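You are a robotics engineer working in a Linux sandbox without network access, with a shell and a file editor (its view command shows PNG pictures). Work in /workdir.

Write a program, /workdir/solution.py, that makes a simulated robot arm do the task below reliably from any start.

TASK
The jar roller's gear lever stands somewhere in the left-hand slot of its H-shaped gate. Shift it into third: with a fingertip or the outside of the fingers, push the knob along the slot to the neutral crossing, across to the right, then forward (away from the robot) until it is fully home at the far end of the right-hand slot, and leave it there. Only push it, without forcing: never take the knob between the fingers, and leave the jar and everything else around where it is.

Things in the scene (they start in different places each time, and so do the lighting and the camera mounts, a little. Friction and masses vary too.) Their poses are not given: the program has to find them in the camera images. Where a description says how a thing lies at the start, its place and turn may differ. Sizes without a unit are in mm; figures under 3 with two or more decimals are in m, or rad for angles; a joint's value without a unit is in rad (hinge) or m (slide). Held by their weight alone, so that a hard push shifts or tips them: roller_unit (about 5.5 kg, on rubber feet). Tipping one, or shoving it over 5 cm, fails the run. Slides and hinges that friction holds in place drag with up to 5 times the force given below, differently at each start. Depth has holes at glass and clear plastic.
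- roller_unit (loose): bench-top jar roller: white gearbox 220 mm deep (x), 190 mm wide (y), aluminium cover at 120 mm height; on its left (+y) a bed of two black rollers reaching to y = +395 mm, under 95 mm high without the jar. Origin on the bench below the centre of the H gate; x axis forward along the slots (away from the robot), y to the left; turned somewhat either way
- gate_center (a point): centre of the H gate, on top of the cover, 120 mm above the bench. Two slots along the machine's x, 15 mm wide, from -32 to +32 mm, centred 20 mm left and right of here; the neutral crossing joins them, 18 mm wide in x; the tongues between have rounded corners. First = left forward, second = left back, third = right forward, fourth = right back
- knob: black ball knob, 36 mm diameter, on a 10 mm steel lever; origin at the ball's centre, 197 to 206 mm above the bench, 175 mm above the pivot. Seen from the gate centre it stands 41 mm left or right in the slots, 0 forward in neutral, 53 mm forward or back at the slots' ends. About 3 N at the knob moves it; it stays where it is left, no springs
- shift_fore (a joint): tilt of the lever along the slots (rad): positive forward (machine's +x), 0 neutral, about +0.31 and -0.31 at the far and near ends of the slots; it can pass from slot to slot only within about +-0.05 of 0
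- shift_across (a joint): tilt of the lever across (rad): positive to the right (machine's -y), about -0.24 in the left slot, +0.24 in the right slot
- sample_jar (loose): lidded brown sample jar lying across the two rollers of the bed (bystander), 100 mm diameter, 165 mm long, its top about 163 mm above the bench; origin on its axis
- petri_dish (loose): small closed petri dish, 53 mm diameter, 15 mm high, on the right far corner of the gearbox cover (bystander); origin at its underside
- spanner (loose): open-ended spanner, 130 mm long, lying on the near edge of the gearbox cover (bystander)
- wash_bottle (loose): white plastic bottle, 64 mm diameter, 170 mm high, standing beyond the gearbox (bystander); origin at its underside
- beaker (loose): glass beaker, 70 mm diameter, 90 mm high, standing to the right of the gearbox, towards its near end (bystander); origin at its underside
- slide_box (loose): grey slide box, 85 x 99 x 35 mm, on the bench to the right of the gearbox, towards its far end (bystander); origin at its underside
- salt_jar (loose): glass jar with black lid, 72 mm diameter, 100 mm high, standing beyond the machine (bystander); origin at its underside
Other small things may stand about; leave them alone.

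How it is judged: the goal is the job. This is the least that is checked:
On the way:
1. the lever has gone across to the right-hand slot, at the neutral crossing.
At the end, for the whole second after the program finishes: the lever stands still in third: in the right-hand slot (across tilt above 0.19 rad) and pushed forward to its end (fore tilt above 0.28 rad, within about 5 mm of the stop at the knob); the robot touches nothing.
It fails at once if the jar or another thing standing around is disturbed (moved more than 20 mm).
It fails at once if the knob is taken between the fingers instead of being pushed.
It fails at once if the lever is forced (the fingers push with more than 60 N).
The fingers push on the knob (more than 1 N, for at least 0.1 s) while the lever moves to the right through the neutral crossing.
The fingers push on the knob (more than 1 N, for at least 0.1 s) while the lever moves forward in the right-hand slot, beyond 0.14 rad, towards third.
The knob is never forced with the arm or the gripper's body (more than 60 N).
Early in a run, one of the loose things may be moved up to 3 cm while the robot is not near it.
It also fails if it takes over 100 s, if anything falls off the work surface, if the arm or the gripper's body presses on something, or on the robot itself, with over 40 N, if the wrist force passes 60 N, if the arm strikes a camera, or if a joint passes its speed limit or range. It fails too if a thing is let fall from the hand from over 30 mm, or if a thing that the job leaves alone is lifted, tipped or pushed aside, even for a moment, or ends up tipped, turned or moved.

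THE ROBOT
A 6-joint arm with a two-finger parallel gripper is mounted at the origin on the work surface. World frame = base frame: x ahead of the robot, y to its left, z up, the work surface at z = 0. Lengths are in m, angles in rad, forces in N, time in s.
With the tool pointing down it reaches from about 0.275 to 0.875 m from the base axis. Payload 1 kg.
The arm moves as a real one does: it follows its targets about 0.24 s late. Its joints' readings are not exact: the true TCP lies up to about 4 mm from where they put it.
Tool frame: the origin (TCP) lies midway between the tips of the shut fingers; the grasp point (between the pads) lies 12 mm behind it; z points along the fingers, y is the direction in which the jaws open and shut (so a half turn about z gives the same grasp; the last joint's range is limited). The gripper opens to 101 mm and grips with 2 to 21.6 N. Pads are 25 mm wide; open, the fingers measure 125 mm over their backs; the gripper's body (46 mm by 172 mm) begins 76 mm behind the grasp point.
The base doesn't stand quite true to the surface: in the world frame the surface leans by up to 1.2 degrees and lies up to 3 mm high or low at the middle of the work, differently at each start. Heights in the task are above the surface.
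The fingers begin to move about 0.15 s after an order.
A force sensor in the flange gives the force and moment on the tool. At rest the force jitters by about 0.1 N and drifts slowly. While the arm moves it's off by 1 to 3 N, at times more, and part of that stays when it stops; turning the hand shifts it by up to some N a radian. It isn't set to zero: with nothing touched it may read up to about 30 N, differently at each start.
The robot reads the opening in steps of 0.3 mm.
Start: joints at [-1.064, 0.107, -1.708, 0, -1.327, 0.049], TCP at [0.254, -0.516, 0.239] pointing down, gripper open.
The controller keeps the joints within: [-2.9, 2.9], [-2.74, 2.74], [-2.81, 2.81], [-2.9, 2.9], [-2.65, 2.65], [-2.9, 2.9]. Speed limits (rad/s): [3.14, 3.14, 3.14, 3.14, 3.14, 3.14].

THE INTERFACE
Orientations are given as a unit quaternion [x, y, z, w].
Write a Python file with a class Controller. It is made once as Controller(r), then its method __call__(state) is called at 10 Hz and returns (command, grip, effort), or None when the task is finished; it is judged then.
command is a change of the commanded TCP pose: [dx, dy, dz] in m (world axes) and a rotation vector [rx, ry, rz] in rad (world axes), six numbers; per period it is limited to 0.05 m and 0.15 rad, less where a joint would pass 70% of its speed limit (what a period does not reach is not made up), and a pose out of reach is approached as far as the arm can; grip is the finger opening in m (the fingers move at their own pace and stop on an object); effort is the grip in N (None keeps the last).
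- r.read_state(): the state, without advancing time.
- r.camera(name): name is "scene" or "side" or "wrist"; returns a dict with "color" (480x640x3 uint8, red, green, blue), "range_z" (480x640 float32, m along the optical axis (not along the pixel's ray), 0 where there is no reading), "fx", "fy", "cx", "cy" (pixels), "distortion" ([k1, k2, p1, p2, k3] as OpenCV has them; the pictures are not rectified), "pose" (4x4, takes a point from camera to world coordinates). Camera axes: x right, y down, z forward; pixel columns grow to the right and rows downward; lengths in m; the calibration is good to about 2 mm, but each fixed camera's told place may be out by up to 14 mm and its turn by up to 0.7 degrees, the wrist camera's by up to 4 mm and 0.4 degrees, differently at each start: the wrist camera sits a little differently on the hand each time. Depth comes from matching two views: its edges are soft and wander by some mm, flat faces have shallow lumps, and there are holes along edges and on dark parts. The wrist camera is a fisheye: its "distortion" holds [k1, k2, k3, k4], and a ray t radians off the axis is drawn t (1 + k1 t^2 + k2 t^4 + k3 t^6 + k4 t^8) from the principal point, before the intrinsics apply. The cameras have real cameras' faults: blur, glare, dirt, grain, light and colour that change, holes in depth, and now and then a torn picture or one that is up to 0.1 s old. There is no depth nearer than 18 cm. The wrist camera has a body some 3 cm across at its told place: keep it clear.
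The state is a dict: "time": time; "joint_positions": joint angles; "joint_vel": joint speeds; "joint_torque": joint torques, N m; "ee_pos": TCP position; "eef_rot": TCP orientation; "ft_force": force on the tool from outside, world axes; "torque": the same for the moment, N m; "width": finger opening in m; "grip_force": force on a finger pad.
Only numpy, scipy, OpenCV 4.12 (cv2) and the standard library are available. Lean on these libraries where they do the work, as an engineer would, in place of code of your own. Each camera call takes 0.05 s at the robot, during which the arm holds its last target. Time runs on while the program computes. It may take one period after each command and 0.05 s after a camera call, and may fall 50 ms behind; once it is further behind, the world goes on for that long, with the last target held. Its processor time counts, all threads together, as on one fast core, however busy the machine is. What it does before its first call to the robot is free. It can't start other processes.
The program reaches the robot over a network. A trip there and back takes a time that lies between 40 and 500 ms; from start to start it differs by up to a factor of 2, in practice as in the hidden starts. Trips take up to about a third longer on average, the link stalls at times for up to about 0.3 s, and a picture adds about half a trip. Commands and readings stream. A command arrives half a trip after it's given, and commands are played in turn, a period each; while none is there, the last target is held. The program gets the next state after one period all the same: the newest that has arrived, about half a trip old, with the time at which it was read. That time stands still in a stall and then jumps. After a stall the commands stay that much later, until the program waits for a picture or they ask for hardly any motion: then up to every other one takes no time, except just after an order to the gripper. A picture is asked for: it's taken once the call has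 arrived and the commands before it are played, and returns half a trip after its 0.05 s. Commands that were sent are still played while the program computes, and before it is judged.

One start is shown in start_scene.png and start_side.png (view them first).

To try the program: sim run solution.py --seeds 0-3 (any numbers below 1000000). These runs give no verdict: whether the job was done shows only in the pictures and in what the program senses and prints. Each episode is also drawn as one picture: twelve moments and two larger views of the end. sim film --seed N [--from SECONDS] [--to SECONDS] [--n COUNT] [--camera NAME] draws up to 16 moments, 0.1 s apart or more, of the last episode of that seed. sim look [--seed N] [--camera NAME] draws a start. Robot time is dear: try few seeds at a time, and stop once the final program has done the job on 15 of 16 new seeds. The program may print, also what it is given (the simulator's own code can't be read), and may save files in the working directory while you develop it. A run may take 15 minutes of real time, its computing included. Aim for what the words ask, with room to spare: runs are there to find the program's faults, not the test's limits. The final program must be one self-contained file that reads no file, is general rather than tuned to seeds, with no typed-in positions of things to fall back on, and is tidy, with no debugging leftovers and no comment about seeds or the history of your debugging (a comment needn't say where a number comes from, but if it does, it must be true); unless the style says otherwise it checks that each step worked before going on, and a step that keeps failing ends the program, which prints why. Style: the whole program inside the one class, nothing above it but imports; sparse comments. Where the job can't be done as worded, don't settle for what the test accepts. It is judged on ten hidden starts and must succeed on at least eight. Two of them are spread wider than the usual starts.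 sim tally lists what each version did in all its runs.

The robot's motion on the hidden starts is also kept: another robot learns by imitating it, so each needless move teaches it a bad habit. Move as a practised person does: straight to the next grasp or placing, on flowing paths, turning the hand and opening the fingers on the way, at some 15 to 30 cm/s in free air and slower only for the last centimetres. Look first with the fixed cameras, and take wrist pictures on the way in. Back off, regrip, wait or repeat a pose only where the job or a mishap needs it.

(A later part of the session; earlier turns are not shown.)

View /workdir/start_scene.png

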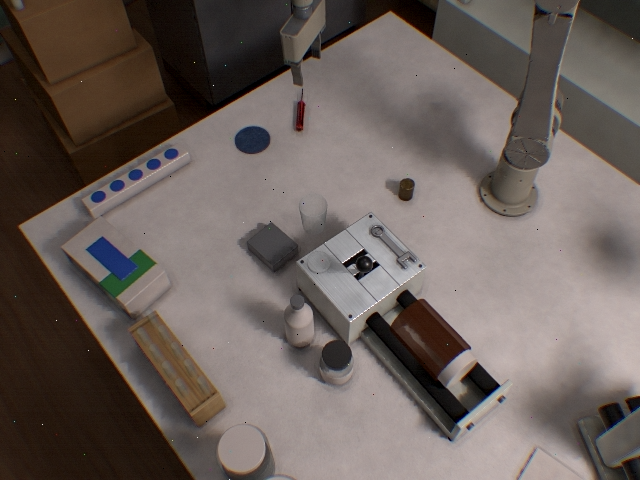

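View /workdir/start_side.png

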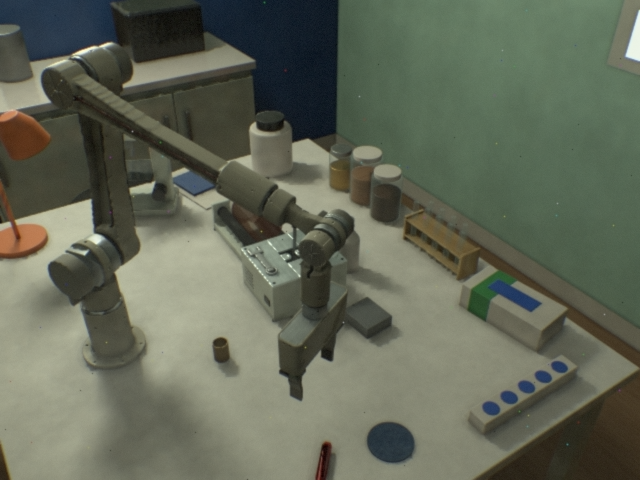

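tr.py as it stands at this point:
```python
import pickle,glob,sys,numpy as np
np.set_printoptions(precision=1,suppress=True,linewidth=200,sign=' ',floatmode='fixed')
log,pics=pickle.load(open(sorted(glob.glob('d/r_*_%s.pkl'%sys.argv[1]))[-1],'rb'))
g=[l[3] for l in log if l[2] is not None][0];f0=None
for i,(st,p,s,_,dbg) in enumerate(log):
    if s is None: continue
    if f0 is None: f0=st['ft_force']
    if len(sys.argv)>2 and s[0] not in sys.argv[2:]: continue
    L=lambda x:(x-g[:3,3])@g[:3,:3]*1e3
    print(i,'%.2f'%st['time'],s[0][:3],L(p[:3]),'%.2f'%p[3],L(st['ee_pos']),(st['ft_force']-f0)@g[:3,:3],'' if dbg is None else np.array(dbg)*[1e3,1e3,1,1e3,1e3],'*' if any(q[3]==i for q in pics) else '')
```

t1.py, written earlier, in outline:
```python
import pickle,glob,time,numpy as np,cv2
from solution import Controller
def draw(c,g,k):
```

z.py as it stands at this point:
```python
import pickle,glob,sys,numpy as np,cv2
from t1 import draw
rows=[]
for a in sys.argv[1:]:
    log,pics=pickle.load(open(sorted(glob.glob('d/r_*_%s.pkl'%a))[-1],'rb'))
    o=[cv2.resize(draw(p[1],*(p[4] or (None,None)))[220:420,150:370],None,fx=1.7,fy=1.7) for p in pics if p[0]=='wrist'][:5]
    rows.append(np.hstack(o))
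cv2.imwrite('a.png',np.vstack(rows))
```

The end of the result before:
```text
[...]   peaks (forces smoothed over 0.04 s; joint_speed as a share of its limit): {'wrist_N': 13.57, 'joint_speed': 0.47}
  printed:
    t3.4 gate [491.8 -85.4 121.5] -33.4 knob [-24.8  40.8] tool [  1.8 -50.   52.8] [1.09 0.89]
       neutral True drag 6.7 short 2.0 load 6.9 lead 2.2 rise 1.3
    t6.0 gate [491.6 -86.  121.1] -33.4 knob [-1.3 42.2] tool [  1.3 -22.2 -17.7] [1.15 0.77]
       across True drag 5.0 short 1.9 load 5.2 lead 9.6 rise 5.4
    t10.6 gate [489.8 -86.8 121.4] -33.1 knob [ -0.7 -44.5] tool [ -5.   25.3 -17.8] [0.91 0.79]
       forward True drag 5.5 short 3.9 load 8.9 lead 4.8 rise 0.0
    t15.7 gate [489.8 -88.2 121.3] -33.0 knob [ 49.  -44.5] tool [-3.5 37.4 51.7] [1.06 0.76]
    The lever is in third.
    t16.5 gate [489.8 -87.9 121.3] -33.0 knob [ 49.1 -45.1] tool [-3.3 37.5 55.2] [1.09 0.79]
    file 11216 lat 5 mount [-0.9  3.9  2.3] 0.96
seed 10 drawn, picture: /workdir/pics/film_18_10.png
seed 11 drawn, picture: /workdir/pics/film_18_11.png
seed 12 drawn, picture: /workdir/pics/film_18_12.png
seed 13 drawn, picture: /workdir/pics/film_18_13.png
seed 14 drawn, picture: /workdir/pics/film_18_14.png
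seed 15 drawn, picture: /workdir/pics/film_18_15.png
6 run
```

```bash
cd /workdir; for p in 11201 11216 9883 9884; do python tr.py $p forward | tail -30 | head -28; echo; done
```

View /workdir/pics/film_18_15.png

```text
123 14.65 for [ -2.4 -42.5  64.6] 2.11 [-39.0 -29.9  63.8] [-1.2  1.6 -0.4] [-17.1  68.8   0.0   0.0   0.0] 
124 14.75 for [  4.4 -42.3  63.6] 2.11 [-38.2 -35.0  63.9] [-1.0  2.4  0.1] [-16.3  67.9   0.0   0.0   0.0] 
125 14.84 for [ 11.1 -42.1  62.4] 2.11 [-35.8 -38.6  63.7] [ 0.2  2.8  0.1] [-13.8  65.5   0.0   0.0   0.0] 
126 14.93 for [ 16.9 -41.8  61.1] 2.11 [-32.2 -40.8  63.6] [-0.8  3.4  0.8] [-10.2  61.9   0.0   0.0   0.0] 
127 15.05 for [ 21.1 -41.7  60.0] 2.11 [-25.2 -42.8  63.5] [-1.4  1.5  0.8] [-3.2 54.9  0.0  0.0  0.0] 
128 15.13 for [ 23.8 -41.6  59.3] 2.11 [-22.4 -42.9  63.6] [-4.2  2.0  1.2] [-0.4 52.1  0.9  0.0  0.0] 
129 15.27 for [ 25.9 -41.5  58.7] 2.11 [-13.7 -43.1  63.8] [-6.1  2.8  3.2] [  8.2  43.4   3.6   0.0   0.0] 
130 15.35 for [ 27.8 -41.5  58.1] 2.11 [ -8.0 -43.2  63.9] [-6.5  2.8  3.4] [ 14.0  37.7   5.6   0.0   0.0] 
131 15.45 for [ 29.2 -41.4  57.6] 2.11 [ -0.6 -43.2  63.5] [-6.1  2.7  4.6] [ 21.4  30.3   5.9   0.0   0.0] 
132 15.54 for [ 29.7 -41.4  57.4] 2.11 [  5.7 -43.1  63.1] [-5.7  1.8  4.8] [ 27.7  24.0   5.5   0.0   0.0] 
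133 15.66 for [ 30.8 -41.4  57.2] 2.11 [ 12.5 -43.0  62.2] [-5.2  3.6  5.7] [ 34.5  17.2   5.1   0.0   0.1] 
134 15.72 for [ 31.9 -41.4  57.0] 2.11 [ 15.6 -43.0  61.9] [-6.0  3.2  5.2] [ 37.6  14.1   4.7   1.1   0.3] 
135 15.86 for [ 32.2 -41.4  56.8] 2.11 [ 20.2 -42.8  60.9] [-4.9  3.2  5.1] [ 42.2   9.4   5.4   2.2   0.5] 
136 15.92 for [ 32.6 -41.4  56.7] 2.11 [ 21.7 -42.9  60.4] [-5.0  2.9  4.8] [ 43.7   8.0   4.3   2.5   0.7] 
137 16.02 for [ 32.9 -41.4  56.5] 2.11 [ 23.8 -43.0  59.8] [-5.3  2.9  5.2] [ 45.8   5.9   4.5   3.0   0.8] 
138 16.07 for [ 33.3 -41.4  56.4] 2.11 [ 24.2 -42.9  59.7] [-5.8  3.0  5.9] [ 46.2   5.4   4.7   3.2   0.9] 
139 16.07 for [ 33.8 -41.4  56.2] 2.11 [ 24.2 -42.9  59.7] [-5.8  3.0  5.9] [ 46.2   5.4   5.3   3.7   1.1] 
140 16.36 for [ 34.2 -41.4  56.1] 2.11 [ 25.1 -42.9  59.5] [-8.4  3.1  7.7] [ 47.1   4.6   5.3   4.1   1.3] 
141 16.47 for [ 32.0 -41.4  56.3] 2.11 [ 25.2 -42.9  59.5] [-9.1  2.9  8.5] [ 47.2   4.5   7.9   4.5   1.4] 
142 16.56 for [ 25.4 -41.4  57.1] 2.11 [ 25.3 -42.9  59.5] [-9.5  3.1  8.6]  
143 16.65 for [ 17.1 -41.3  59.0] 2.11 [ 25.3 -42.9  59.4] [-9.7  3.2  8.9]  
144 16.77 for [ 11.4 -41.3  65.8] 2.11 [ 25.4 -42.9  59.5] [-10.1   3.4   9.4]  
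145 16.87 for [  9.7 -41.4  80.1] 2.11 [ 25.5 -42.9  59.4] [-10.8   3.3   9.6]  
146 16.95 for [  9.8 -41.4  97.7] 2.11 [ 25.5 -42.9  59.4] [-10.9   3.3  10.1]  
147 17.05 for [  9.8 -41.5 115.4] 2.11 [ 25.6 -42.9  59.4] [-10.9   3.5  10.2]  
148 17.13 for [  9.9 -41.5 128.6] 2.11 [ 25.6 -42.9  59.4] [-11.0   3.3   9.9]  
149 17.23 for [  9.9 -41.6 133.0] 2.11 [ 25.3 -42.9  59.5] [-7.7  3.4  7.6]  
150 17.37 for [  9.9 -41.6 133.0] 2.11 [ 23.1 -42.9  59.2] [-0.4  2.1  0.9]  

107 12.47 for [ -0.6 -45.1  64.2] 0.99 [-37.7 -39.8  64.6] [-5.9 -3.1 -0.0] [-13.9  68.5   0.0   0.0   0.0] 
108 12.57 for [  6.2 -44.6  63.2] 0.99 [-35.7 -43.7  64.3] [-6.3 -3.9  0.9] [-11.9  66.6   0.0   0.0   0.0] 
109 12.65 for [ 12.8 -44.1  61.9] 0.99 [-31.9 -45.7  63.8] [-6.3 -3.9 -1.1] [-8.1 62.8  0.0  0.0  0.0] 
110 12.77 for [ 18.4 -43.8  60.7] 0.99 [-25.6 -46.8  63.9] [-7.4 -3.2  0.4] [-1.8 56.5  0.0  0.0  0.0] 
111 12.88 for [ 22.4 -43.5  59.6] 0.99 [-21.7 -47.0  64.1] [-13.7  -4.6   4.6] [  2.0  52.6   1.2   0.0   0.0] 
112 12.95 for [ 25.0 -43.3  58.9] 0.99 [-16.4 -47.1  64.4] [-12.0  -5.2   4.3] [  7.4  47.3   7.6   0.0   0.0] 
113 13.08 for [ 27.1 -43.2  58.3] 0.99 [ -6.5 -47.0  64.5] [-11.9  -6.4   6.3] [ 17.3  37.4   5.9   0.0   0.0] 
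114 13.18 for [ 28.9 -43.0  57.7] 0.99 [  0.5 -46.4  63.4] [-11.8  -5.8   6.3] [ 24.3  30.4   5.8   0.0   0.0] 
115 13.24 for [ 30.4 -42.9  57.1] 0.99 [  4.3 -46.1  62.6] [-11.4  -6.0   5.7] [ 28.1  26.6   5.7   0.0   0.1] 
116 13.38 for [ 30.8 -42.9  57.0] 0.99 [ 12.6 -45.5  60.8] [-11.8  -6.0   4.7] [ 36.4  18.3   5.3   0.0   0.2] 
117 13.47 for [ 32.3 -42.9  57.0] 0.99 [ 16.7 -45.2  59.7] [-11.4  -5.4   4.7] [ 40.5  14.2   5.7   0.0   0.2] 
118 13.57 for [ 33.2 -42.9  57.0] 0.99 [ 19.8 -44.9  58.9] [-11.7  -6.2   4.2] [ 43.6  11.1   5.3   1.4   0.1] 
119 13.68 for [ 33.7 -42.9  57.1] 0.99 [ 22.6 -44.7  58.0] [-11.4  -5.4   4.7] [ 46.5   8.2   5.6   2.4   0.1] 
120 13.78 for [ 34.1 -42.9  57.1] 0.99 [ 24.7 -44.5  57.3] [-11.2  -5.5   4.5] [ 48.6   6.1   5.3   2.9   0.1] 
121 13.87 for [ 34.4 -42.9  57.1] 0.99 [ 25.9 -44.4  57.0] [-11.8  -5.3   5.0] [ 49.7   5.0   5.1   3.2   0.0] 
122 13.98 for [ 34.6 -42.9  57.1] 0.99 [ 26.4 -44.4  56.9] [-13.2  -5.1   5.9] [ 50.2   4.5   5.6   3.6   0.0] 
123 14.07 for [ 35.1 -42.9  57.1] 0.99 [ 26.6 -44.4  56.8] [-14.2  -5.1   6.8] [ 50.5   4.2   7.1   3.8   0.0] 
124 14.17 for [ 35.6 -42.9  57.1] 0.99 [ 26.8 -44.5  56.8] [-15.0  -5.2   6.9] [ 50.7   4.0   8.1   4.2   0.0] 
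125 14.28 for [ 33.4 -42.9  57.2] 0.99 [ 26.9 -44.4  56.8] [-15.4  -5.3   7.6] [ 50.8   3.9   8.9   4.8   0.0] 
126 14.38 for [ 26.9 -42.9  57.6] 0.99 [ 27.0 -44.4  56.8] [-15.8  -5.2   7.8]  
127 14.47 for [ 18.6 -43.0  59.1] 0.99 [ 27.0 -44.5  56.7] [-16.1  -5.4   8.0]  
128 14.58 for [ 13.1 -43.0  65.8] 0.99 [ 27.1 -44.4  56.8] [-16.6  -5.1   8.2]  
129 14.63 for [ 11.5 -42.9  80.0] 0.99 [ 27.2 -44.4  56.8] [-16.5  -5.1   8.3]  
130 14.77 for [ 11.7 -42.8  97.5] 0.99 [ 27.1 -44.4  56.8] [-16.7  -5.1   8.1]  
131 14.88 for [ 11.8 -42.8 115.1] 0.99 [ 26.9 -44.4  56.8] [-14.0  -5.3   6.4]  
132 14.97 for [ 11.9 -42.7 128.2] 0.99 [ 25.9 -44.4  57.0] [-8.1 -5.5  2.2]  
133 15.08 for [ 12.0 -42.7 132.6] 0.99 [ 21.8 -43.5  58.6] [-3.3 -3.5 -0.6]  
134 15.18 for [ 12.0 -42.7 132.6] 0.99 [ 16.6 -43.5  65.6] [-6.2 -3.5 -1.3]  

107 13.11 for [-34.3 -43.0  65.4] 1.24 [-29.4 -11.4  62.4] [ 3.1  1.4  0.6] [-2.9 60.7  0.0  0.0  0.0] 
108 13.19 for [-27.6 -43.7  65.5] 1.26 [-33.6 -14.2  62.6] [ 4.8  2.6 -0.4] [-7.2 65.0  0.0  0.0  0.0] 
109 13.37 for [-20.7 -43.5  65.5] 1.26 [-39.9 -21.8  62.7] [ 4.1  4.4 -1.2] [-13.5  71.3   0.0   0.0   0.0] 
110 13.46 for [-13.7 -43.3  65.3] 1.26 [-42.0 -26.4  62.8] [ 3.0  4.7 -1.1] [-15.7  73.4   0.0   0.0   0.0] 
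111 13.55 for [ -6.8 -43.1  64.8] 1.26 [-43.0 -31.5  62.8] [ 2.3  3.5  0.1] [-16.7  74.4   0.0   0.0   0.0] 
112 13.66 for [  0.1 -43.0  64.1] 1.26 [-41.9 -37.1  63.0] [ 3.0  3.7 -0.5] [-15.7  73.4   0.0   0.0   0.0] 
113 13.76 for [  7.0 -42.8  63.1] 1.26 [-39.6 -41.3  62.5] [ 1.1  5.1  0.1] [-13.4  71.2   0.0   0.0   0.0] 
114 13.82 for [ 13.7 -42.6  61.8] 1.26 [-36.6 -42.9  62.1] [ 1.1  5.4 -0.8] [-10.3  68.1   0.0   0.0   0.0] 
115 13.93 for [ 19.3 -42.4  60.6] 1.26 [-30.7 -44.1  62.3] [ 2.0  5.6 -0.7] [-4.5 62.2  0.0  0.0  0.0] 
116 14.06 for [ 23.2 -42.3  59.6] 1.26 [-23.8 -44.5  62.8] [-3.1  4.7  2.9] [ 2.4 55.3 -0.5  0.0  0.0] 
117 14.15 for [ 25.8 -42.3  58.9] 1.26 [-15.2 -44.6  63.2] [-2.0  3.1  1.4] [ 11.0  46.7   4.6   0.0   0.0] 
118 14.25 for [ 27.8 -42.2  58.3] 1.26 [ -6.9 -44.5  63.3] [-1.3  3.0  2.5] [ 19.3  38.5   3.5   0.0   0.0] 
119 14.36 for [ 29.7 -42.2  57.7] 1.26 [  1.7 -43.7  62.7] [-2.0  3.4  1.4] [ 27.9  29.9   2.9   0.0   0.0] 
120 14.46 for [ 31.1 -42.1  57.3] 1.26 [  8.9 -43.1  62.0] [-1.0  3.3  2.5] [ 35.1  22.7   3.6   0.0   0.0] 
121 14.57 for [ 31.6 -42.1  57.1] 1.26 [ 15.5 -42.2  60.6] [-0.1  3.2  2.1] [ 41.7  16.1   2.6   0.0   0.0] 
122 14.62 for [ 31.8 -42.1  57.1] 1.26 [ 18.4 -41.9  60.0] [-0.3  4.5  2.3] [ 44.6  13.2   1.7   0.0   0.0] 
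123 14.77 for [ 31.8 -42.1  57.1] 1.26 [ 23.8 -41.6  59.1] [-0.5  4.3  2.3] [ 50.0   7.7   1.8   0.2   0.0] 
124 14.86 for [ 31.8 -42.1  57.1] 1.26 [ 26.0 -41.5  58.4] [-1.2  5.0  3.1] [ 52.2   5.6   2.1   0.2   0.0] 
125 14.97 for [ 32.0 -42.1  57.1] 1.26 [ 26.8 -41.5  58.2] [-3.1  4.9  5.3] [ 53.0   4.8   2.7   0.2   0.0] 
126 15.03 for [ 29.6 -42.1  57.3] 1.26 [ 27.1 -41.5  58.1] [-4.8  4.7  6.3] [ 53.3   4.5   4.7   0.4   0.0] 
127 15.11 for [ 22.4 -42.2  57.8] 1.26 [ 27.3 -41.5  58.1] [-5.7  4.7  7.3]  
128 15.11 for [ 14.9 -42.2  62.4] 1.26 [ 27.3 -41.5  58.1] [-5.7  4.7  7.3]  
129 15.37 for [ 11.8 -42.1  75.6] 1.26 [ 27.6 -41.5  58.1] [-7.2  4.6  8.5]  
130 15.46 for [ 11.4 -42.0  94.1] 1.26 [ 27.5 -41.5  58.1] [-7.4  4.5  8.5]  
131 15.56 for [ 11.3 -41.8 113.3] 1.26 [ 27.6 -41.5  58.1] [-7.3  4.5  8.6]  
132 15.58 for [ 11.3 -41.7 127.7] 1.26 [ 27.5 -41.5  58.1] [-7.4  4.7  8.4]  
133 15.68 for [ 11.3 -41.7 132.5] 1.26 [ 27.4 -41.5  58.1] [-4.9  5.0  6.5]  
134 15.87 for [ 11.3 -41.7 132.5] 1.26 [ 22.9 -41.4  59.8] [ 3.1  4.2 -1.0]  

105 13.14 for [-28.8 -45.1  65.3] 1.29 [-27.5 -18.6  62.2] [ 2.4 -1.2 -0.0] [-6.8 57.7  0.0  0.0  0.0] 
106 13.24 for [-22.2 -45.6  65.2] 1.30 [-31.2 -22.1  62.3] [ 5.3 -2.3  0.7] [-10.4  61.3   0.0   0.0   0.0] 
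107 13.34 for [-15.4 -45.3  65.1] 1.30 [-34.0 -26.2  62.4] [ 4.5 -0.1 -0.3] [-13.2  64.1   0.0   0.0   0.0] 
108 13.45 for [ -8.5 -44.9  64.7] 1.30 [-36.1 -31.3  62.5] [ 3.8 -0.9 -0.3] [-15.4  66.3   0.0   0.0   0.0] 
109 13.53 for [ -1.7 -44.4  64.0] 1.30 [-37.0 -35.4  62.5] [ 3.8 -2.1  0.4] [-16.2  67.1   0.0   0.0   0.0] 
110 13.63 for [  5.1 -44.0  63.0] 1.30 [-36.4 -40.3  62.5] [ 3.8 -0.5  0.1] [-15.6  66.5   0.0   0.0   0.0] 
111 13.75 for [ 11.7 -43.6  61.9] 1.30 [-33.9 -44.8  62.1] [ 4.9 -1.0  0.7] [-13.1  64.0   0.0   0.0   0.0] 
112 13.86 for [ 17.4 -43.2  60.6] 1.30 [-28.7 -47.2  62.0] [ 3.8 -0.7  1.9] [-7.9 58.8  0.0  0.0  0.0] 
113 13.94 for [ 21.6 -43.0  59.6] 1.30 [-23.9 -47.9  61.9] [ 3.6 -0.2  1.0] [-3.1 54.0  0.0  0.0  0.0] 
114 14.04 for [ 24.3 -42.8  58.9] 1.30 [-19.9 -48.0  62.2] [ 0.7 -1.0  2.4] [  0.9  50.0   0.5   0.0   0.0] 
115 14.14 for [ 26.3 -42.7  58.3] 1.30 [-11.0 -48.0  62.4] [ 1.4 -2.2  2.1] [  9.8  41.1   3.4   0.0   0.0] 
116 14.22 for [ 28.2 -42.5  57.7] 1.30 [ -4.3 -47.8  62.3] [ 2.9 -3.4  1.7] [ 16.5  34.4   2.7   0.0   0.0] 
117 14.34 for [ 29.6 -42.4  57.3] 1.30 [  4.3 -45.3  61.5] [ 1.2 -3.6  1.9] [ 25.1  25.8   1.2   0.0   0.0] 
118 14.43 for [ 30.1 -42.4  57.1] 1.30 [ 10.5 -44.5  60.9] [ 1.8 -2.8  1.4] [ 31.3  19.6   2.9   0.0   0.0] 
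119 14.53 for [ 30.4 -42.4  57.1] 1.30 [ 16.0 -43.1  59.9] [ 1.6 -1.9  1.9] [ 36.8  14.1   2.3   0.0   0.0] 
120 14.66 for [ 30.4 -42.4  57.1] 1.30 [ 21.2 -42.5  59.0] [ 1.3 -1.7  1.8] [ 42.0   8.9   2.4   0.3   0.0] 
121 14.75 for [ 30.5 -42.4  57.1] 1.30 [ 23.9 -42.2  58.4] [ 1.8 -2.0  1.8] [ 44.7   6.2   2.8   0.3   0.0] 
122 14.85 for [ 30.6 -42.4  57.1] 1.30 [ 25.5 -42.1  58.1] [ 0.3 -2.3  3.3] [ 46.3   4.6   2.3   0.4   0.0] 
123 14.96 for [ 31.0 -42.4  57.1] 1.30 [ 26.1 -42.2  58.0] [-1.9 -2.6  4.6] [ 46.9   4.0   3.8   0.5   0.0] 
124 15.05 for [ 28.6 -42.4  57.2] 1.30 [ 26.3 -42.2  58.0] [-3.0 -2.5  5.4] [ 47.1   3.8   6.0   0.9   0.0] 
125 15.15 for [ 21.5 -42.4  57.7] 1.30 [ 26.4 -42.2  57.9] [-3.6 -2.5  5.7]  
126 15.23 for [ 14.0 -42.4  62.4] 1.30 [ 26.5 -42.1  57.9] [-3.8 -2.6  5.8]  
127 15.36 for [ 11.1 -42.4  75.7] 1.30 [ 26.5 -42.1  57.9] [-4.0 -2.7  5.5]  
128 15.45 for [ 10.9 -42.4  94.2] 1.30 [ 26.5 -42.1  57.9] [-4.2 -2.6  6.0]  
129 15.55 for [ 10.9 -42.4 113.3] 1.30 [ 26.6 -42.2  57.9] [-4.2 -2.4  6.3]  
130 15.64 for [ 11.0 -42.4 127.6] 1.30 [ 26.5 -42.1  57.9] [-3.5 -2.6  6.0]  
131 15.73 for [ 11.0 -42.4 132.4] 1.30 [ 26.1 -42.1  57.9] [-0.0 -2.0  3.5]  
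132 15.82 for [ 11.0 -42.4 132.4] 1.30 [ 24.6 -41.4  58.4] [ 4.8 -0.9 -0.6]
```

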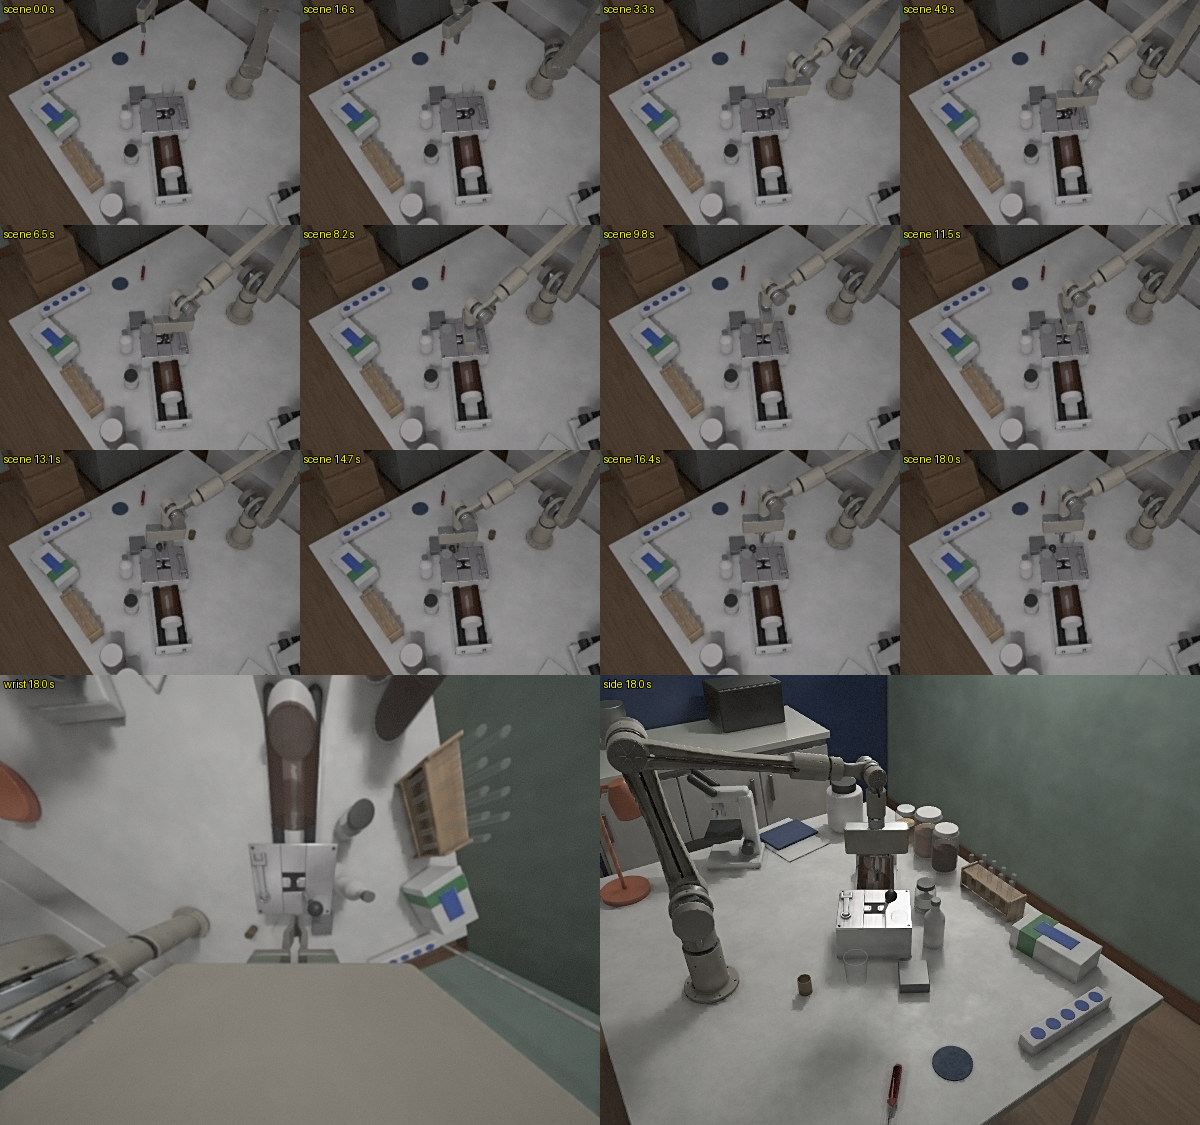

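```bash
cd /workdir; cat > z.py <<'E'
import pickle,glob,sys,numpy as np,cv2
from t1 import C
rows=[]
for a in sys.argv[1:]:
    log,pics=pickle.load(open(sorted(glob.glob('d/r_*_%s.pkl'%a))[-1],'rb'));o=[]
    for p in pics:
        if p[0]!='wrist' or p[4] is None: continue
        c=p[1];C.gate,C.knob=p[4];C.mount=np.zeros(3);g,k=C.measure(c,.02)
        b=C.project(c,C.to_world(g,C.ball_centre(k))[None])[:,0].astype(int);v0,u0=b[0]-58,b[1]-52
        im=c['color'][v0:v0+90,u0:u0+90,::-1];im=np.clip((im/np.percentile(im,98))**.7*240,0,255).astype('u1')
        im=cv2.resize(im,None,fx=5,fy=5,interpolation=cv2.INTER_CUBIC)
        W=np.vstack([C.to_world(g,x) for x in C.lever_outline(k,C.to_local(g,c['pose'][:3,3]))])
        for v,u in ((C.project(c,W).T-[v0,u0]+.5)*5-.5): cv2.circle(im,(int(u),int(v)),1,(0,255,0),-1)
        o.append(im)
    rows.append(np.hstack(o[-4:]))
cv2.imwrite('a.png',np.vstack(rows))
E
python z.py 11216 11201 9883
```

View /workdir/a.png

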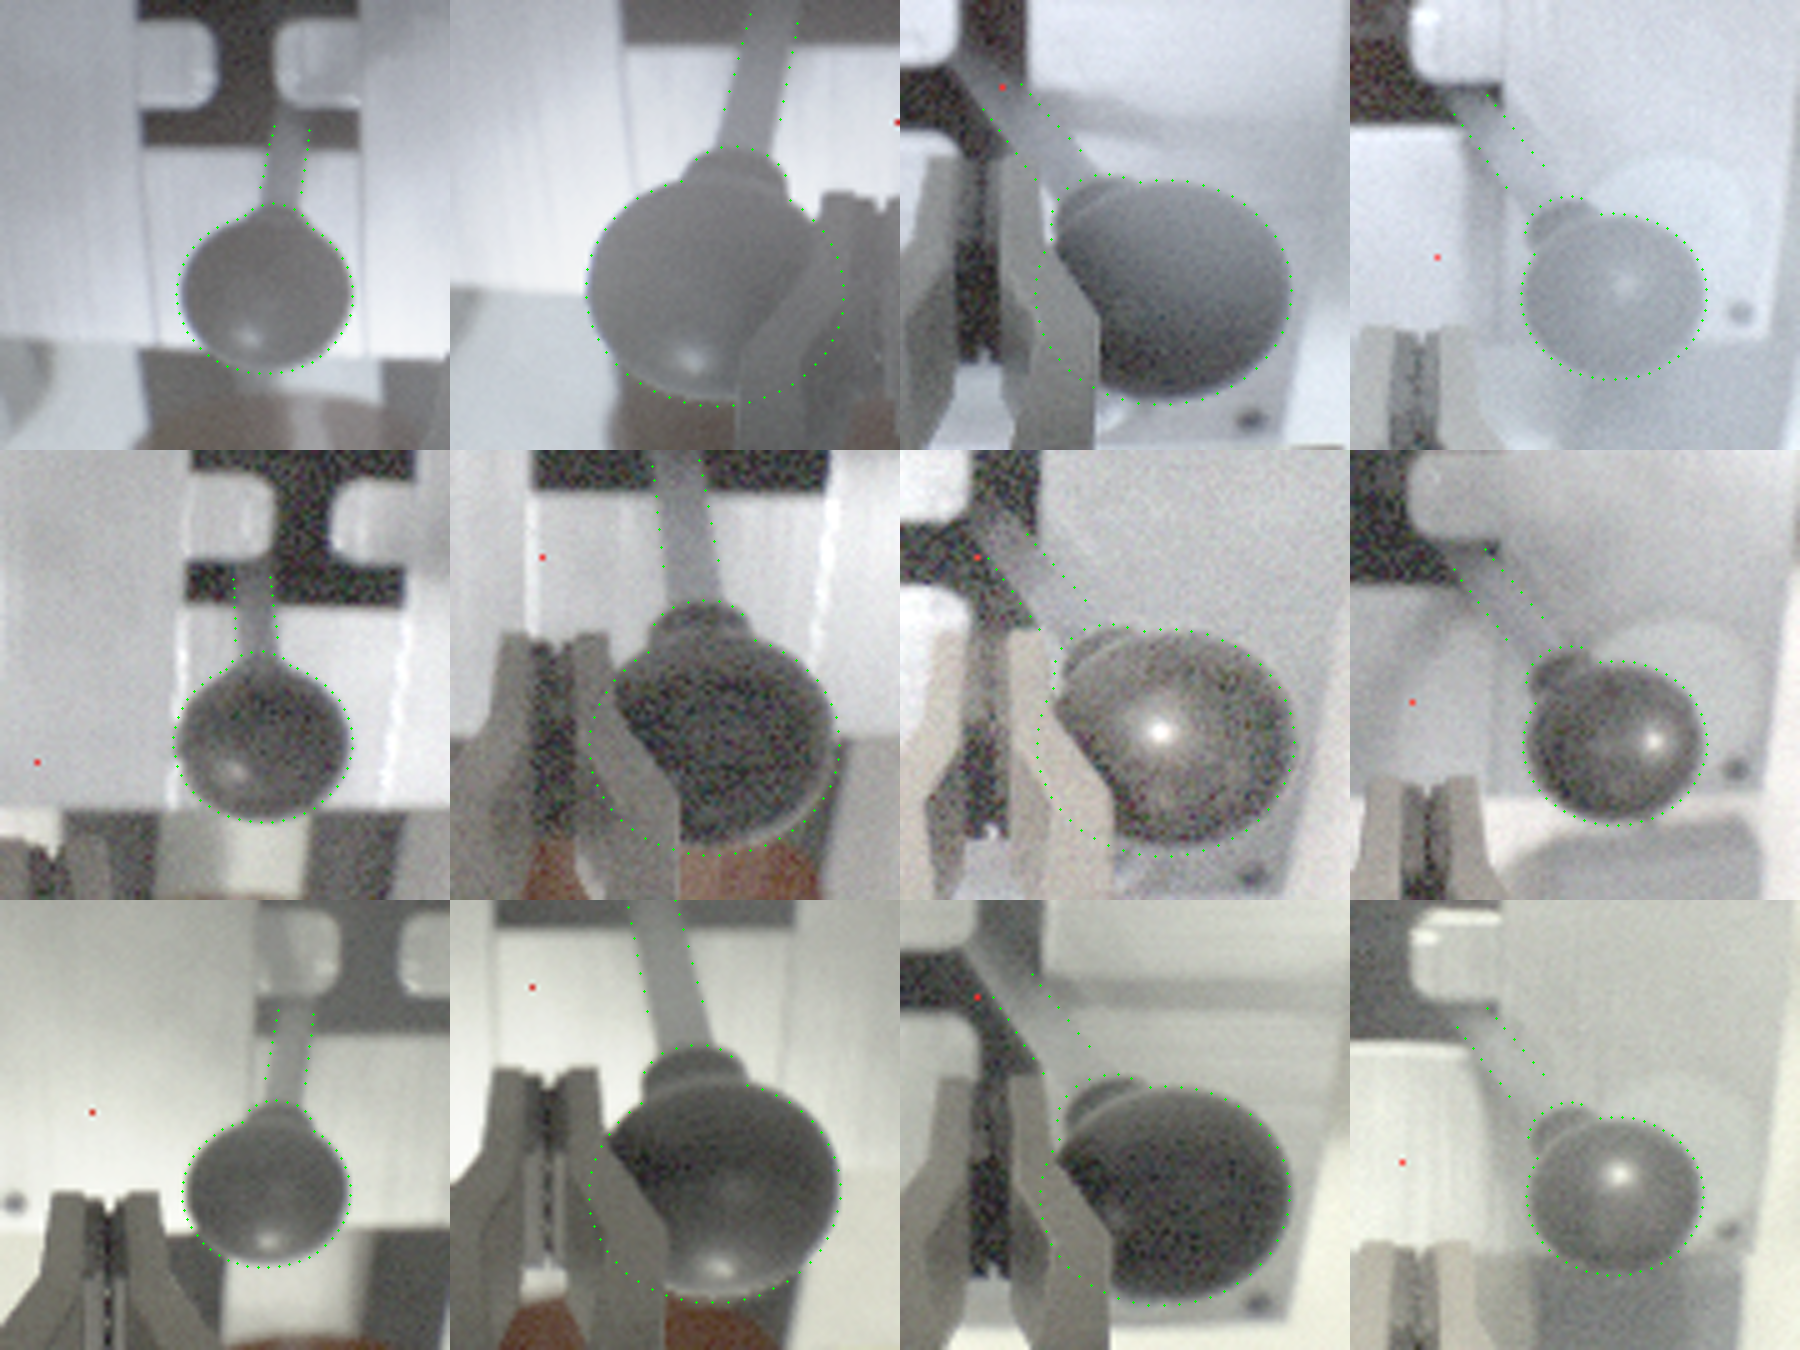

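```bash
cd /workdir; cat solution.py tail.py > ex2.py; cat >> ex2.py <<'E'
B2=Controller
class Controller(B2):
    def withdraw(s,direction,yaw):
        ax=s.gate[:3,0];g=s.gate.copy()
        for j in range(4):
            if j:
                for i in range(4): yield s.command(s.pose+np.r_[ax*.00075,0])
            yield from s.hold(8)
            s.measure(s.r.camera('wrist'),.02);st=s.r.read_state()
            print('     hand',(s.to_local(g,st['ee_pos'])*1e3).round(1),((st['ft_force']-s.free_force)@g[:3,:3]).round(1))
        yield from B2.withdraw(s,direction,yaw)
E
sim run ex2.py --seeds 15
```

```text
seed 15: ran (24.28 s, 0.9 s of it while the program computed)
  peaks (forces smoothed over 0.04 s; joint_speed as a share of its limit): {'wrist_N': 24.14, 'joint_speed': 0.46}
  printed:
    t3.4 gate [491.9 -85.1 121.2] -33.4 knob [-24.8  40.7] tool [  1.3 -49.9  53.1] [1.07 0.87]
       neutral True drag 6.8 short 1.8 load 6.7 lead 2.1 rise 1.4
    t6.2 gate [491.7 -85.8 120.8] -33.4 knob [-1.5 42.3] tool [  1.1 -22.2 -17.7] [1.15 0.77]
       across True drag 5.3 short 1.2 load 4.9 lead 7.2 rise 4.9
    t10.7 gate [489.7 -86.6 121.1] -33.4 knob [ -0.7 -43.2] tool [ -4.7  24.9 -18.5] [0.97 0.77]
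       forward True drag 5.2 short 3.5 load 8.1 lead 4.3 rise 0.0
    t15.4 gate [490.4 -88.3 120.8] -32.7 knob [ 48.5 -43.6] tool [ -0.8  22.2 -21.6] [1.11 0.69]
         hand [ 27.8 -43.1  56.4] [-10.7  -3.2   9.1]
    t17.1 gate [490.4 -88.4 120.8] -32.7 knob [ 49.1 -43.8] tool [ -0.9  22.4 -21.5] [1.09 0.69]
         hand [ 28.1 -43.1  56.3] [-13.6  -3.   10.7]
    t18.7 gate [490.4 -88.3 120.8] -32.8 knob [ 49.5 -43.8] tool [ -0.9  22.4 -21.7] [1.06 0.68]
         hand [ 28.4 -43.2  56.3] [-16.7  -2.7  12.8]
    t20.4 gate [490.5 -88.3 120.8] -32.7 knob [ 49.6 -43.7] tool [ -0.7  22.2 -21.8] [1.06 0.68]
         hand [ 28.6 -43.2  56.2] [-19.6  -2.6  14.6]
    t22.0 gate [489.6 -88.3 121. ] -32.9 knob [ 50.2 -43.9] tool [-2.5 38.8 52.7] [1.1  0.79]
    The lever is in third.
    t22.8 gate [489.6 -88.2 121. ] -32.5 knob [ 50.  -44.5] tool [-2.6 38.7 55.1] [1.08 0.8 ]
    file 15656 lat 5 mount [-1.1  3.9  2.6] 0.95
seed 15 drawn, picture: /workdir/pics/film_19_15.png
1 run
```

```bash
cd /workdir; sed -i 's/for j in range(4)/for j in range(3)/' ex2.py; sim run ex2.py --seeds 11
```

```text
seed 11: ran (24.53 s, 0.71 s of it while the program computed)
  peaks (forces smoothed over 0.04 s; joint_speed as a share of its limit): {'wrist_N': 20.28, 'joint_speed': 0.47}
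  printed:
    t4.0 gate [447.9  41.2 118.7] -18.3 knob [39.2 40.8] tool [-12.9  36.1  56.4] [1.15 0.85]
       neutral True drag 4.8 short 0.9 load 4.0 lead 1.4 rise 0.9
    t7.2 gate [448.   40.8 118.4] -18.3 knob [-2.9 42.8] tool [ -1.7  24.1 -20. ] [1.21 0.9 ]
       across True drag 7.2 short 1.6 load 6.6 lead 4.4 rise 2.2
    t11.9 gate [447.8  39.5 118. ] -18.3 knob [ -3.8 -42.6] tool [ -2.8  25.2 -18.1] [0.91 0.88]
       forward True drag 3.2 short 4.0 load 5.0 lead 0.9 rise 0.1
    t16.6 gate [449.1  39.8 118. ] -18.3 knob [ 51.1 -43.1] tool [ -2.   24.2 -19.4] [1.06 0.7 ]
         hand [ 27.3 -40.5  58.1] [-10.   -0.8   8.9]
    t18.4 gate [449.2  39.9 118. ] -18.3 knob [ 51.5 -43. ] tool [ -1.9  24.1 -19.5] [1.06 0.72]
         hand [ 27.6 -40.5  58.1] [-12.6  -0.7  10.3]
    t20.3 gate [449.1  39.9 118. ] -18.3 knob [ 52.1 -43.1] tool [ -1.9  24.2 -19.5] [1.06 0.71]
         hand [ 27.9 -40.5  58.1] [-15.5  -0.4  12.4]
    t21.9 gate [449.3  40.3 118. ] -18.3 knob [ 52.7 -43.6] tool [-2.1 42.5 52.7] [1.03 0.77]
    The lever is in third.
    t23.0 gate [449.4  40.  118.1] -18.3 knob [ 52.4 -43.2] tool [-2.1 42.5 55. ] [1.03 0.78]
    file 16701 lat 6 mount [ 3.5 -0.7 -1.9] 1.09
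seed 11 drawn, picture: /workdir/pics/film_20_11.png
1 run
```

```bash
cd /workdir; cat solution.py tail.py > ex2.py; cat >> ex2.py <<'E'
B2=Controller
class Controller(B2):
    def withdraw(s,direction,yaw):
        g=s.gate.copy()
        def mv(d,n):
            for i in range(n): yield s.command(s.pose+np.r_[g[:3,:3]@np.array(d)/1000/n,0])
        def see(t):
            yield from s.hold(6)
            s.measure(s.r.camera('wrist'),.02);st=s.r.read_state()
            print('     ',t,'hand',(s.to_local(g,st['ee_pos'])*1e3).round(1),((st['ft_force']-s.free_force)@g[:3,:3]).round(1))
        yield from see('stall')
        yield from mv([-8,0,0],3);yield from see('eased')
        yield from mv([-12,0,0],3);yield from see('off')
        yield from mv([20,0,0],2);yield from see('tap')
        yield from mv([0,0,12],5);yield from see('raised')
        yield from mv([0,8,0],4);yield from see('left')
        yield from mv([0,-12,0],4);yield from see('right')
        yield from B2.withdraw(s,direction,yaw)
E
sim run ex2.py --seeds 14
```

```text
seed 14: ran (30.42 s, 0.82 s of it while the program computed)
  peaks (forces smoothed over 0.04 s; joint_speed as a share of its limit): {'wrist_N': 16.12, 'joint_speed': 0.47}
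  printed:
    t4.0 gate [537.9 -12.3 120.8] 31.4 knob [25.1 39.2] tool [ 9.9 46.7 54.3] [1.13 0.88]
       neutral True drag 6.5 short 1.9 load 7.1 lead 6.8 rise 3.1
    t7.4 gate [538.1 -12.6 121. ] 31.1 knob [ 1.5 41.9] tool [ -1.8  22.9 -15.2] [1.16 0.73]
       across True drag 5.9 short 1.9 load 4.9 lead 3.2 rise 2.2
    t11.9 gate [536.7 -13.1 121.1] 31.1 knob [  2.  -43.3] tool [  0.5  24.5 -18.8] [0.91 0.7 ]
       forward True drag 5.7 short 4.4 load 8.8 lead 4.8 rise 1.7
    t16.7 gate [537.6 -14.1 121.3] 31.1 knob [ 48.  -42.5] tool [ -0.6  21.  -19.1] [1.04 0.73]
          stall hand [ 27.  -42.7  59.3] [-12.    1.6  11.7]
    t18.2 gate [537.3 -14.  121.3] 30.6 knob [ 49.1 -42.8] tool [ -0.8  22.7 -19.5] [1.03 0.72]
          eased hand [ 26.1 -43.3  58.3] [-4.9  0.2  6.5]
    t19.7 gate [537.4 -14.2 121.3] 31.1 knob [ 50.1 -43.6] tool [ -3.7  34.2 -22. ] [1.05 0.83]
          off hand [ 16.  -40.9  55.2] [0.9 0.7 0.1]
    t21.1 gate [537.6 -14.1 121.3] 31.1 knob [ 48.3 -42.8] tool [ -2.6  22.1 -24. ] [1.09 0.66]
          tap hand [ 26.  -40.8  54.4] [-10.6   1.5   5. ]
    t22.9 gate [537.6 -14.1 121.3] 31.1 knob [ 48.6 -43.1] tool [ -4.8  23.  -21.2] [1.07 0.64]
          raised hand [ 25.4 -38.9  57.2] [-6.5 -0.3 -5.2]
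    t24.4 gate [537.6 -14.1 121.3] 31.1 knob [ 48.1 -42.7] tool [ -7.2  22.2 -19.6] [1.08 0.63]
          left hand [ 25.8 -36.3  59. ] [-7.1 -5.1 -6.2]
    t26.1 gate [537.6 -14.1 121.3] 31.1 knob [ 48.1 -42.8] tool [ -6.6  22.1 -19.9] [1.05 0.64]
          right hand [ 25.8 -36.7  58.9] [-7.9  5.5 -2.1]
    t27.8 gate [537.2 -14.3 121.1] 31.1 knob [ 49.2 -42.7] tool [-3.5 38.6 52.9] [1.05 0.87]
    The lever is in third.
    t28.8 gate [537.2 -14.  121.1] 31.1 knob [ 49. -43.] tool [-3.4 38.3 54.7] [1.09 0.86]
    file 17702 lat 6 mount [ 1.6 -0.9  0.9] 1.11
seed 14 drawn, picture: /workdir/pics/film_21_14.png
1 run
```

```bash
cd /workdir; cat > z2.py <<'E'
import pickle,glob,sys,numpy as np,cv2
from t1 import C
log,pics=pickle.load(open(sorted(glob.glob('d/r_*_%s.pkl'%sys.argv[1]))[-1],'rb'));o=[]
W=[p for p in pics if p[0]=='wrist']
for p in [W[i] for i in (3,4,5,6,7,10)]:
        c=p[1];C.gate,C.knob=p[4];C.mount=np.zeros(3);g,k=C.measure(c,.02)
        print(k*1e3,g[:2,2]*57.3)
        b=C.project(c,C.to_world(g,C.ball_centre(k))[None])[:,0].astype(int);v0,u0=b[0]-88,b[1]-88
        im=c['color'][v0:v0+120,u0:u0+120,::-1];im=np.clip((im/np.percentile(im,98))**.7*240,0,255).astype('u1')
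        im=cv2.resize(im,None,fx=5,fy=5,interpolation=cv2.INTER_CUBIC);q=C.gate_outline()[0]
        P=np.vstack([C.to_world(g,x) for x in list(C.lever_outline(k,C.to_local(g,c['pose'][:3,3])))+[np.c_[q,q[:,0]*0]]])
        for v,u in ((C.project(c,P).T-[v0,u0]+.5)*5-.5): cv2.circle(im,(int(u),int(v)),1,(0,255,0),-1)
        o.append(im)
cv2.imwrite('a.png',np.vstack([np.hstack(o[:3]),np.hstack(o[3:])]))
E
python z2.py 17702
```

View /workdir/a.png

```text
[ 48.2 -42.5] [-0.4  0.6]
[ 49.2 -42.6] [-0.4  0.5]
[ 50.3 -43.4] [-0.4  0.6]
[ 48.6 -42.7] [-0.4  0.6]
[ 49. -43.] [-0.4  0.6]
[ 49.3 -42.9] [-0.4  0.6]
```

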